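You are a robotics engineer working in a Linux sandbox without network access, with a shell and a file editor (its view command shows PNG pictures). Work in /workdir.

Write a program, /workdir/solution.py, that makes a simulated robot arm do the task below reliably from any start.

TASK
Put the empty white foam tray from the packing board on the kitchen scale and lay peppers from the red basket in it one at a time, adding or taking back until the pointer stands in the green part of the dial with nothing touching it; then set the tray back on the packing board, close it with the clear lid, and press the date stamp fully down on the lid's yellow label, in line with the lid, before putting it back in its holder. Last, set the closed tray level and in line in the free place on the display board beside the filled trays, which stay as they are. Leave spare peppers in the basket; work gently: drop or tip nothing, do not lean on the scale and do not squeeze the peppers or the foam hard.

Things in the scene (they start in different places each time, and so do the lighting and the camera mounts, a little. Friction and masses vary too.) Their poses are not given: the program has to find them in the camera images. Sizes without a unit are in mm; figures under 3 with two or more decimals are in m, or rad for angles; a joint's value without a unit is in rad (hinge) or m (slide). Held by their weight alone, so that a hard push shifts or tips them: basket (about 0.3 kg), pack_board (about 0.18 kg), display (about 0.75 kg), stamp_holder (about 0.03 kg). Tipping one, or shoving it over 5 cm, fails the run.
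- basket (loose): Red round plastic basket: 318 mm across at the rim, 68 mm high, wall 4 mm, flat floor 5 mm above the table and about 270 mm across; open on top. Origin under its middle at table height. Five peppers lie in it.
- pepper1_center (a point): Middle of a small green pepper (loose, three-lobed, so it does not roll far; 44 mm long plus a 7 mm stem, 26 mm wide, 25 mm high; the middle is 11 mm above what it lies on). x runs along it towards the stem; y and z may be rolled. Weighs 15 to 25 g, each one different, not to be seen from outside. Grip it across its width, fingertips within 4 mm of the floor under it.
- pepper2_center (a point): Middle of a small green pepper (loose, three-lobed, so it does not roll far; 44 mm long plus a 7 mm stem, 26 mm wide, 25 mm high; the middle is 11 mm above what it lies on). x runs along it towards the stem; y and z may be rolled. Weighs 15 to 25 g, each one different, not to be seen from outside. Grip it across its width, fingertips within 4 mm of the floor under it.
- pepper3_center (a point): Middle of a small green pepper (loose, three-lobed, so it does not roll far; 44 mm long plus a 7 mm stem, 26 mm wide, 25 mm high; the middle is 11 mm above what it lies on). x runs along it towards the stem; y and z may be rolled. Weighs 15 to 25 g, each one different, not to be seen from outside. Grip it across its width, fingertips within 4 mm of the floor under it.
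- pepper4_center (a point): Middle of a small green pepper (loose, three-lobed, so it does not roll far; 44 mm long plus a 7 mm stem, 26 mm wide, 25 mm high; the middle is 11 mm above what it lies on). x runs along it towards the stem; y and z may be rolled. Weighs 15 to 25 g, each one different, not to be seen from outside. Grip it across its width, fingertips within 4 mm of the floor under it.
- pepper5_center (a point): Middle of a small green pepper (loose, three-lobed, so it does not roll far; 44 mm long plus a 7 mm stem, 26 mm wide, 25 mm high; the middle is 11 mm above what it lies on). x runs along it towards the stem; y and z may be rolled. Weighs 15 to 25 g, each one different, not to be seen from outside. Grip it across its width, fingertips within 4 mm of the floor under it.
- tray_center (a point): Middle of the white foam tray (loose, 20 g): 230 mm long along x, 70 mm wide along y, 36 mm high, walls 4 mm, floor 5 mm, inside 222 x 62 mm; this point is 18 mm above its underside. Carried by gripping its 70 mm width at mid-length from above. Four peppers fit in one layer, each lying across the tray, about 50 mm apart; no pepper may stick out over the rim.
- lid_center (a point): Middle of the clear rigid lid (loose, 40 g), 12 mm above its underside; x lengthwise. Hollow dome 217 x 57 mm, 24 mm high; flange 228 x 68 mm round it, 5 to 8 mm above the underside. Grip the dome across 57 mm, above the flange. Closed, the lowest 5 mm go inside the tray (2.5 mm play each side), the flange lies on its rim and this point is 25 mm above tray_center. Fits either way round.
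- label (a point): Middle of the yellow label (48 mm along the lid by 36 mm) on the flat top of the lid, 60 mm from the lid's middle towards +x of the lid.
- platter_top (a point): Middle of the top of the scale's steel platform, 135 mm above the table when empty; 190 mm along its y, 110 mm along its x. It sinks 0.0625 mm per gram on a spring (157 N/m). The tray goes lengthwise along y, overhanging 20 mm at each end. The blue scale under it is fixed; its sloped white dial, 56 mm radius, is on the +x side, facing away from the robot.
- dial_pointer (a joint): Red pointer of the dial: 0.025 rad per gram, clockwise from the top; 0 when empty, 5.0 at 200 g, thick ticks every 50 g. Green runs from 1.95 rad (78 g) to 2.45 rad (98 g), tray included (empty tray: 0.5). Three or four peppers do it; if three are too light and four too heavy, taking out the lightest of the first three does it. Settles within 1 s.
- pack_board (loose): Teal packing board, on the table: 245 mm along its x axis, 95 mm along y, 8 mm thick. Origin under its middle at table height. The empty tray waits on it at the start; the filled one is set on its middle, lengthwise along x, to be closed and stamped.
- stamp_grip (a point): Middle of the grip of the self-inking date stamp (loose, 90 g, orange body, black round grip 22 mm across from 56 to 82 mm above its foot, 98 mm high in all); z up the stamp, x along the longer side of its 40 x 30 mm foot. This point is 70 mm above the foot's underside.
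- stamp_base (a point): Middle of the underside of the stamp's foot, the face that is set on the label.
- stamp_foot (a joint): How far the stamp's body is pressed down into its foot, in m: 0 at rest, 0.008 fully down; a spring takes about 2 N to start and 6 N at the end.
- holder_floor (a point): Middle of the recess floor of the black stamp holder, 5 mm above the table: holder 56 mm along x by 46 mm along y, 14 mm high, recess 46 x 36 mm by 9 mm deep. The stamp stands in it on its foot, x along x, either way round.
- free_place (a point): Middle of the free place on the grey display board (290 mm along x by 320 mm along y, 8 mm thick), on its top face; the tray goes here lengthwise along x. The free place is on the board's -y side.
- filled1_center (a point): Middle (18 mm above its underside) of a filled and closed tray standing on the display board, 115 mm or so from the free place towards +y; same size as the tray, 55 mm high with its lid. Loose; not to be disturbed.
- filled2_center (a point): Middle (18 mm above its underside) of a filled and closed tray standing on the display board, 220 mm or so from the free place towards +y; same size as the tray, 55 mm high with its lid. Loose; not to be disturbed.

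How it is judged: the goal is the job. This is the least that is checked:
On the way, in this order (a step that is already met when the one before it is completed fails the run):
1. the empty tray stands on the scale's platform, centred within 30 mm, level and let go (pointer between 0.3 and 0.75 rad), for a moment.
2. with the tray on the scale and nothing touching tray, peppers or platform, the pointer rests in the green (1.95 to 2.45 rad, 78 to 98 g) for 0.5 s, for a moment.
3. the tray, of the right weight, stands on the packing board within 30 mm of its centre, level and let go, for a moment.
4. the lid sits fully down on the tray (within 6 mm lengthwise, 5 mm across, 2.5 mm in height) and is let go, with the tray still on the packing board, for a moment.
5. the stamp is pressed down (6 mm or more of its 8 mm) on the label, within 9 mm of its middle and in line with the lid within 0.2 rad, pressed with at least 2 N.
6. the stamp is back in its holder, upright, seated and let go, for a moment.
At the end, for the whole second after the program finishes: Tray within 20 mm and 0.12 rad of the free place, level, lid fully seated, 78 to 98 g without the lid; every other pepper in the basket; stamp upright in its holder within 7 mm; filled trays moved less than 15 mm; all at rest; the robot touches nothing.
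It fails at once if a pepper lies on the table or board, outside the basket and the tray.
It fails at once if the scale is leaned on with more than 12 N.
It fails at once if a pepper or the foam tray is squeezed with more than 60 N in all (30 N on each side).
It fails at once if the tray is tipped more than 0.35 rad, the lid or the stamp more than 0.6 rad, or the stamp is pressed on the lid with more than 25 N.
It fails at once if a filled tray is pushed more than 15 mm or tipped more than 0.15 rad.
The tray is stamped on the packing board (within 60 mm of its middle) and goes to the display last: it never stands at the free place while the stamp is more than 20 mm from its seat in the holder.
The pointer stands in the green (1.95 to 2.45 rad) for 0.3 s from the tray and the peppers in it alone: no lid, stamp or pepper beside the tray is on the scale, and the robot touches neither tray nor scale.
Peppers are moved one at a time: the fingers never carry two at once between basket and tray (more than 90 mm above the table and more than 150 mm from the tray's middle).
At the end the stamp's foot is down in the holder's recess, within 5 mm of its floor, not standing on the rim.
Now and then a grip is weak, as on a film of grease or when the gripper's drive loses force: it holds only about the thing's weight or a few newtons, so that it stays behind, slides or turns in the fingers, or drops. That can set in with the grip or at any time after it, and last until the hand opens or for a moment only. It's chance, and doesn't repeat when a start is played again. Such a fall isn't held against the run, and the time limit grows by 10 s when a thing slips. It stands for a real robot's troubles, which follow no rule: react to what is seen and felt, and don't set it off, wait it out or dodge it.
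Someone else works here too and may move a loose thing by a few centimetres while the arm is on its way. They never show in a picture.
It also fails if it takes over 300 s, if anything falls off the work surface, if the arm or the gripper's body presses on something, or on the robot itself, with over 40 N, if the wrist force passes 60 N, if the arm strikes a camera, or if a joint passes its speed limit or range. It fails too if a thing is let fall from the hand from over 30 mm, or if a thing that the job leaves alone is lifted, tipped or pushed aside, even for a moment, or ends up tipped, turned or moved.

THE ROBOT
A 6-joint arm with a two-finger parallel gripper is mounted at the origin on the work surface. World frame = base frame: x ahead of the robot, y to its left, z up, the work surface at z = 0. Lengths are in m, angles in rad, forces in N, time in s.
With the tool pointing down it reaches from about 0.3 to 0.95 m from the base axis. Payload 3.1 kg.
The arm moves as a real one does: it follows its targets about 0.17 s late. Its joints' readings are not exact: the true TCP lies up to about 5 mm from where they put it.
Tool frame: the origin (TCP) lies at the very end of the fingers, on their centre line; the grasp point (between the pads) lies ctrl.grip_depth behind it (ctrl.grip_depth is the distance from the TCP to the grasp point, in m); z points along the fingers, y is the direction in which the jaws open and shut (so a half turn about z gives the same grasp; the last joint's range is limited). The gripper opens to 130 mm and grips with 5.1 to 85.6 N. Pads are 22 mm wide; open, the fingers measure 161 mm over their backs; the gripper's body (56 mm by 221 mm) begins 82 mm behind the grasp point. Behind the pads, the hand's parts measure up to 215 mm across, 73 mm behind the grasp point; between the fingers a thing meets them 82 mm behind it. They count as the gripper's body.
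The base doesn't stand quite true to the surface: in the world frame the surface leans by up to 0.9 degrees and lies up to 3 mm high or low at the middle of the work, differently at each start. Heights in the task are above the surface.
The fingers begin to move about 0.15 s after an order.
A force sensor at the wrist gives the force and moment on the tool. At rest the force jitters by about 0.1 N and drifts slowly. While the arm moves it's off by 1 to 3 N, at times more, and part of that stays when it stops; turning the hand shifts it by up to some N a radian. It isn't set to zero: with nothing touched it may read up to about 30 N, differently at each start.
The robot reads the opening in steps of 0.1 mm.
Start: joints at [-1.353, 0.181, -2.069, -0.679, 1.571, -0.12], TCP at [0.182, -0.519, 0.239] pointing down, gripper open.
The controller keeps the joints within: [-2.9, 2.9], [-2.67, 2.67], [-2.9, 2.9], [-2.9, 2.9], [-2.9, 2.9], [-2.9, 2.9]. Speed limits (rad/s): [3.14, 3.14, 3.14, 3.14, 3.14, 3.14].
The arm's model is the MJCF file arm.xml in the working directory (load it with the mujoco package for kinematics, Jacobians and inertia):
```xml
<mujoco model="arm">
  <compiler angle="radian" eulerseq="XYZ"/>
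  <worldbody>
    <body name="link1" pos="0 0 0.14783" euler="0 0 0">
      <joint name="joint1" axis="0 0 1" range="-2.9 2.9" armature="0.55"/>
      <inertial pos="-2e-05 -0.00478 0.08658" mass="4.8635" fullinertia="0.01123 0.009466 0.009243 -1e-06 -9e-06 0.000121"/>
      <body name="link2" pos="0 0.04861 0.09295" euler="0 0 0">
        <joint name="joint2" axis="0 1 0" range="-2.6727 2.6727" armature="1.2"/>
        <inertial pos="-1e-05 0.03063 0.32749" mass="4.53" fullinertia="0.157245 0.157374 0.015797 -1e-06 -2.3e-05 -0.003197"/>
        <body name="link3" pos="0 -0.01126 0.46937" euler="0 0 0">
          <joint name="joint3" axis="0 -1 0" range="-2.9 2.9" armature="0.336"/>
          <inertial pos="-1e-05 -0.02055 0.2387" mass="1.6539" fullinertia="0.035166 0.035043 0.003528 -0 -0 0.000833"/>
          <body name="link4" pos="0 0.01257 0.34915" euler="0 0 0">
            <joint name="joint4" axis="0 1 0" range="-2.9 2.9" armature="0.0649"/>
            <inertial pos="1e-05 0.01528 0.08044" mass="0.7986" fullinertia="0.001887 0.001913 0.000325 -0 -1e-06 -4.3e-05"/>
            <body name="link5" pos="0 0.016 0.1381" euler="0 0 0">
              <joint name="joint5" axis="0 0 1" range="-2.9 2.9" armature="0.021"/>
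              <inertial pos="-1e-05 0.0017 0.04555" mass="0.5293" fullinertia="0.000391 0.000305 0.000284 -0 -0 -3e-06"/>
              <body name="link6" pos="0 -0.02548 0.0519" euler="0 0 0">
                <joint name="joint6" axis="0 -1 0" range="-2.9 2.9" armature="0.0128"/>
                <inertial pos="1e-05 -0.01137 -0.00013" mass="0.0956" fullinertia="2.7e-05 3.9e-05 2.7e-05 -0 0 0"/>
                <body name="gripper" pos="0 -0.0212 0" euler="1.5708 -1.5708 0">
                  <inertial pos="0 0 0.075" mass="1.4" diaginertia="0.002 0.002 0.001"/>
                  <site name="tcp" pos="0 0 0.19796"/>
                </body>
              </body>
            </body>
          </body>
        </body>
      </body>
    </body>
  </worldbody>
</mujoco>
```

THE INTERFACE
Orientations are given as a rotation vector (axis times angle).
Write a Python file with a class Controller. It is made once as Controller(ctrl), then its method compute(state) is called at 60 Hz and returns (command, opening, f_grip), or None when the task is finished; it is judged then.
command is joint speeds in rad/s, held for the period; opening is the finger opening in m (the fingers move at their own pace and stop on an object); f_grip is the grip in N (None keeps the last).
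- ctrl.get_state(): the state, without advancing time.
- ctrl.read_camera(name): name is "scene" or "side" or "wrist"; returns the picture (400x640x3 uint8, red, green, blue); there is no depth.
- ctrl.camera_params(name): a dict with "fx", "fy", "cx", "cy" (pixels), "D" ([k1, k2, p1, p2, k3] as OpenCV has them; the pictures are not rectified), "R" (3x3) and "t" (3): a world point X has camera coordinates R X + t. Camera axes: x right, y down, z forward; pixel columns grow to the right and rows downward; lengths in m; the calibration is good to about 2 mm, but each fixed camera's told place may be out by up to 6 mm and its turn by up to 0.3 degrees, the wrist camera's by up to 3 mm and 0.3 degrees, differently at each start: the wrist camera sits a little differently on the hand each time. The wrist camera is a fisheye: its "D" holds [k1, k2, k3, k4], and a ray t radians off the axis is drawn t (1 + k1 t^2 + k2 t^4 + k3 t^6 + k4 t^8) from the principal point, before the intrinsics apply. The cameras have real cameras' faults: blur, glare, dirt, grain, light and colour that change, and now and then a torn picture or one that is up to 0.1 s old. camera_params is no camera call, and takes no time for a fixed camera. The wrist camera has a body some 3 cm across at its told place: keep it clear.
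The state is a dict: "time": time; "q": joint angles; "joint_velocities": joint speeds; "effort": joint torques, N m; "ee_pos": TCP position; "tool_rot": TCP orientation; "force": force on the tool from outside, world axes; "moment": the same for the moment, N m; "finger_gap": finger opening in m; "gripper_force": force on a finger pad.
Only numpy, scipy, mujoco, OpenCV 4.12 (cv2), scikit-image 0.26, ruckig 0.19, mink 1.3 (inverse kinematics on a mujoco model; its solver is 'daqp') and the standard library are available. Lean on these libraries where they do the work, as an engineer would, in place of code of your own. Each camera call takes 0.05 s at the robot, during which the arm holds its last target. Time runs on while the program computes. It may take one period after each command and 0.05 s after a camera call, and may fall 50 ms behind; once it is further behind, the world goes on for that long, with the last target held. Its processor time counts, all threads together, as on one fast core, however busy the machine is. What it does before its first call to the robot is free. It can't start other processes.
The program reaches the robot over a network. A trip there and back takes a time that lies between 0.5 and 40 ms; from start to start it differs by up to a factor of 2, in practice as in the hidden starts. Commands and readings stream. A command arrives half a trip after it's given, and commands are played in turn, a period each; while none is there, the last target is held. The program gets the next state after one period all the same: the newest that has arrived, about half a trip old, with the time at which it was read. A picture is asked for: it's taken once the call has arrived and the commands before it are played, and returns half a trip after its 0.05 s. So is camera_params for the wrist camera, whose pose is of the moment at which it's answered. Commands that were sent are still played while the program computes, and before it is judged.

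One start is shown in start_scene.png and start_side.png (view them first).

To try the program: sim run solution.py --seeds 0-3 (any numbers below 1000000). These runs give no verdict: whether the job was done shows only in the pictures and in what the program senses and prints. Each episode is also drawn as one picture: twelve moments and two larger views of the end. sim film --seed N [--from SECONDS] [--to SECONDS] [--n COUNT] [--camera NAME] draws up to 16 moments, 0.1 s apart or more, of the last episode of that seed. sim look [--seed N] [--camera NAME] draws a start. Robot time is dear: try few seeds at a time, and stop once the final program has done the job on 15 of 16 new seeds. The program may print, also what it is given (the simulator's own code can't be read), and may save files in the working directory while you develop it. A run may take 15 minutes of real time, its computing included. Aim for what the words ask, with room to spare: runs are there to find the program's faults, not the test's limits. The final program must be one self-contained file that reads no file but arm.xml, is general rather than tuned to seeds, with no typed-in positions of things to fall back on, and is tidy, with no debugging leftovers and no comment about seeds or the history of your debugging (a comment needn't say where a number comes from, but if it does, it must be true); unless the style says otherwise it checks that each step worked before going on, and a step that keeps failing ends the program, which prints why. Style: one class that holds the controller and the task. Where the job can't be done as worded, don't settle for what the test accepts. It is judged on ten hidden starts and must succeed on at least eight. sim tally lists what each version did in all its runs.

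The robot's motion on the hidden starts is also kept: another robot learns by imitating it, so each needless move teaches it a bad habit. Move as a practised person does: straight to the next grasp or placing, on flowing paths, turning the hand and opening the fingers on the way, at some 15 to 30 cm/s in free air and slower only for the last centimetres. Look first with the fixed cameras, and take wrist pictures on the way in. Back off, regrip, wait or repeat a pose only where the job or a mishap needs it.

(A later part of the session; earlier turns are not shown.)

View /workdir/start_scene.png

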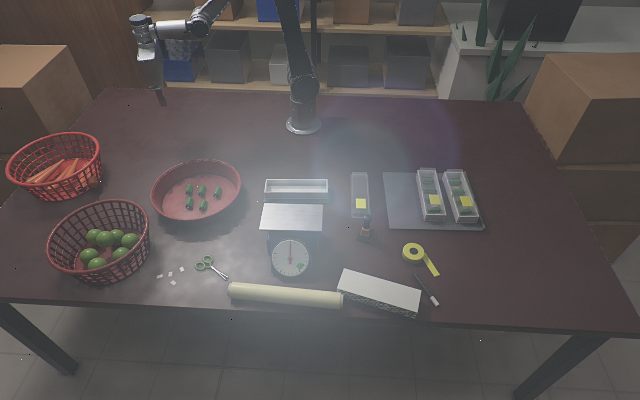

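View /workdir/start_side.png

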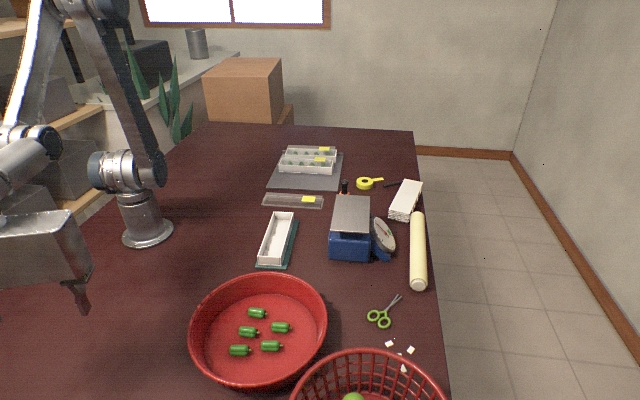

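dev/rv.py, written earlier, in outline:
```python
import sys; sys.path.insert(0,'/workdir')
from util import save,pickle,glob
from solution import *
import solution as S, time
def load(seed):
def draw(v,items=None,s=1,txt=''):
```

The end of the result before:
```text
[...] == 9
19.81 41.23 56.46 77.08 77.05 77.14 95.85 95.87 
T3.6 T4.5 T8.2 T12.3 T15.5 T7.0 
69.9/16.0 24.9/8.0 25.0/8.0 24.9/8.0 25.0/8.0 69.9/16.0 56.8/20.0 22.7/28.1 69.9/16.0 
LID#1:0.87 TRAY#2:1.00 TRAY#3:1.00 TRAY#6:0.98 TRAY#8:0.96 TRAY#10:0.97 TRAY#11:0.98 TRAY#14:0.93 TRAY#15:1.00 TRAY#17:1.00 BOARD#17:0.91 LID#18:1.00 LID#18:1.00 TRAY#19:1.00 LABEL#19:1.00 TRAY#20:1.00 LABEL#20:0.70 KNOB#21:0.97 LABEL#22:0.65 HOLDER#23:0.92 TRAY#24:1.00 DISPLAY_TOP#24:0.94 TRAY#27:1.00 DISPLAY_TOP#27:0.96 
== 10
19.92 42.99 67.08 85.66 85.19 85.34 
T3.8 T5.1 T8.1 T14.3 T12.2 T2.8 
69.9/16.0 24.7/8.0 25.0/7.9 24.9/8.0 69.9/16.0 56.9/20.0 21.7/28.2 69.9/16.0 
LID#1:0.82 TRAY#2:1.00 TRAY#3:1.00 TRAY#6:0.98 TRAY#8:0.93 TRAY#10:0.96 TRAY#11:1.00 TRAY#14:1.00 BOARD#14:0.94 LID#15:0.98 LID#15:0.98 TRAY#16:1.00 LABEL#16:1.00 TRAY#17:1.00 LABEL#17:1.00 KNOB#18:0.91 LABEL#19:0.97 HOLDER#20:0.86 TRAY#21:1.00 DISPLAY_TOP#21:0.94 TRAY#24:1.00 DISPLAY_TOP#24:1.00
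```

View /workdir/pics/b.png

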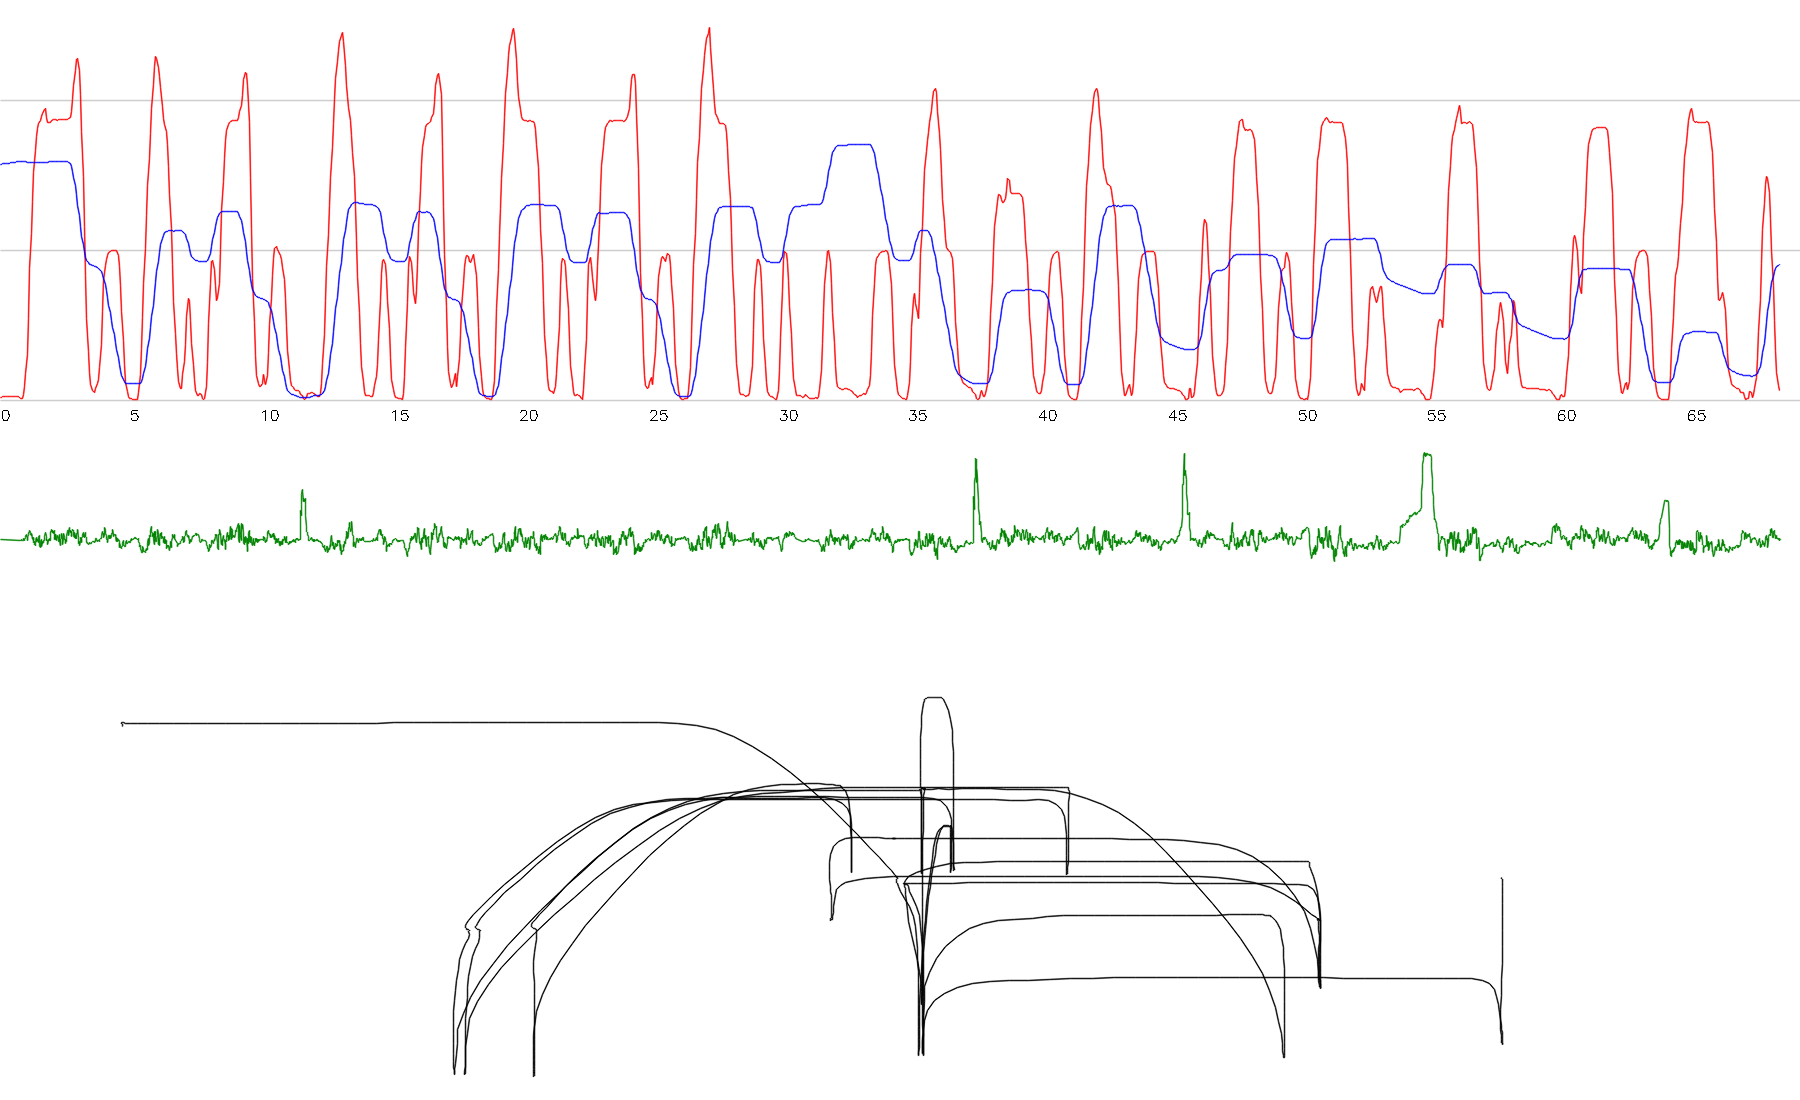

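```bash
cd /workdir/dev; grep -A45 -m1 "GRASP lid" ../data/e8.txt | cut -c1-130; python - <<'E'
from rv import *
pics,log=load(8)
sheet([draw(pics[i],s=2)[0:700,250:750] for i in (18,19,20,21,22,23,24,26)],4)
E
```

View /workdir/pics/a.png

```text
 47.73 GRASP lid [0.6224 0.2792 0.0042 0.1229]
 49.12  held [-0.001   0.     -0.0121  0.    ] gap 0.0568 F 20.0 err [ 1.0566 -0.0386  0.0678 -1.4907] z 0.0042
 51.44   search TRAY [ 0.4491 -0.0002  0.0114 -1.6613] -> [ 0.4516 -0.0002  0.0114 -1.6113] 0.59
 51.44   fit TRAY pic 19 [ 0.4512  0.0003  0.0147 -1.627 ] 0.69 [10. 12.]
 51.44   search LABEL [ 0.4494 -0.0007  0.1891 -1.6632] -> [ 0.4494 -0.0007  0.1891 -1.6632] 1.85
 51.44   fit LABEL pic 19 [ 0.4494 -0.0011  0.1917 -1.6611] 1.00 [20. 24.]
 53.70  creep (3.5, np.float64(0.04576951337724393)) True went 7.7 err [ 0.4154  0.5065 -0.4696  2.0434]
 53.70 RELEASE lid [-0.0006  0.0001 -0.0121  0.    ] err [ 0.4154  0.5065 -0.4696  2.0434]
 54.00  at [ 0.4506  0.0012  0.0472 -1.6234]
 55.05   search TRAY [ 0.4512  0.0003  0.0147 -1.627 ] -> [ 0.4512  0.0003  0.0147 -1.677 ] 0.74
 55.05   fit TRAY pic 20 [ 0.4495 -0.0003  0.0124 -1.6542] 1.00 [14. 32.]
 55.05   search LABEL [ 0.4495 -0.0003  0.0434 -1.6542] -> [ 0.447   0.0022  0.0434 -1.6542] 1.59
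 55.05   fit LABEL pic 20 [ 0.4458  0.0018  0.0435 -1.6246] 0.57 [13. 12.]
 56.07   search LID [ 0.4458  0.0018  0.0465 -1.6246] -> [ 0.4483 -0.0007  0.0465 -1.6746] 1.55
 56.07   fit LID pic 21 [ 0.4483  0.0003  0.0524 -1.6721] 0.70 [26. 34.]
 56.07   fit FLANGE pic 21 [ 0.4489  0.0002  0.0507 -1.6605] 0.76 [ 8. 24.]
 56.07   fit LID pic 21 [ 0.4483  0.0003  0.0507 -1.6723] 0.70 [25. 35.]
 56.07 GRASP lid [ 0.4483  0.0003  0.0507 -1.6723]
 57.48  held [-0.0018 -0.     -0.0126  0.    ] gap 0.0559 F 19.9 err [ 0.5144 -1.857   0.5688 -2.6975] z 0.0507
 58.76   search TRAY [ 0.4495 -0.0003  0.0124 -1.6542] -> [ 0.4495 -0.0003  0.0124 -1.6542] 0.57
 58.76   fit TRAY pic 22 [ 0.4473  0.001   0.0119 -1.6542] 1.00 [14. 22.]
 58.76   search LABEL [ 0.4484  0.0033  0.1876 -1.6515] -> [ 0.4459  0.0033  0.1876 -1.6015] 1.76
 58.76   fit LABEL pic 22 [ 0.4482  0.0037  0.1836 -1.6343] 0.86 [14. 24.]
 60.88  creep (3.5, np.float64(0.04749331246803133)) True went 6.2 err [ 0.8886 -0.5908 -0.1361 -0.4775]
 60.88 RELEASE lid [-0.0021  0.0009 -0.0166  0.    ] err [ 0.8886 -0.5908 -0.1361 -0.4775]
 61.18  at [ 0.4477  0.0005  0.0461 -1.6543]
 62.22   search TRAY [ 0.4473  0.001   0.0119 -1.6542] -> [ 0.4473 -0.0015  0.0119 -1.6542] 0.79
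 62.22   fit TRAY pic 23 [ 0.4474  0.0005  0.0117 -1.6531] 1.00 [14. 32.]
 62.22   search LABEL [ 0.4474  0.0005  0.0427 -1.6531] -> [ 0.4449  0.003   0.0427 -1.6031] 1.78
 62.22   fit LABEL pic 23 [ 0.4481  0.0015  0.0429 -1.6452] 0.59 [10. 16.]
 64.19   search KNOB [0.43   0.2471 0.0092 0.    ] -> [0.421  0.2801 0.0092 0.    ] 1.03
 64.19   fit KNOB pic 24 [0.4217 0.2797 0.0092 0.015 ] 0.96 [10. 14.]
 64.19   search STAMP [0.4217 0.2797 0.0062 0.    ] -> [0.4217 0.2809 0.0062 0.2443] 0.32
 64.19   search STAMP [0.4217 0.2797 0.0092 0.    ] -> [0.4229 0.2797 0.0092 0.3043] 0.34
 64.19   search STAMP [0.4217 0.2797 0.0122 0.    ] -> [0.4229 0.2785 0.0122 0.2443] 0.34
 64.19   fit STAMP pic 24 [0.4228 0.2792 0.0112 0.2876] 0.49 [32. 23.]
 65.21   search KNOB [0.4217 0.2797 0.0092 0.2876] -> [0.4217 0.2797 0.0092 0.2876] 1.00
 65.21   fit KNOB pic 25 [0.4218 0.2795 0.0092 0.3135] 0.84 [14. 13.]
 65.21   search STAMP [0.4218 0.2795 0.0062 0.    ] -> [0.4218 0.2795 0.0062 0.3252] 0.45
 65.21   search STAMP [0.4218 0.2795 0.0092 0.    ] -> [0.423  0.2795 0.0092 0.3252] 0.47
 65.21   search STAMP [0.4218 0.2795 0.0122 0.    ] -> [0.423  0.2795 0.0122 0.3252] 0.47
 65.21   fit STAMP pic 25 [0.4223 0.2798 0.0088 0.307 ] 0.53 [31. 32.]
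 65.21 GRASP stamp [0.4218 0.2795 0.0092 0.307 ]
 66.55  held [-0.0008  0.     -0.0547  0.    ] gap 0.0237 F 28.5 err [ 0.9039 -0.1089  0.6887 -0.0698] z 0.0092
 68.88   search LABEL [ 0.4481  0.0015  0.0429 -1.6452] -> [ 0.4406  0.0015  0.0429 -1.5452] 1.12
 68.88   fit LABEL pic 26 [ 0.4441 -0.0012  0.0429 -1.5909] 0.39 [ 6. 11.]
```

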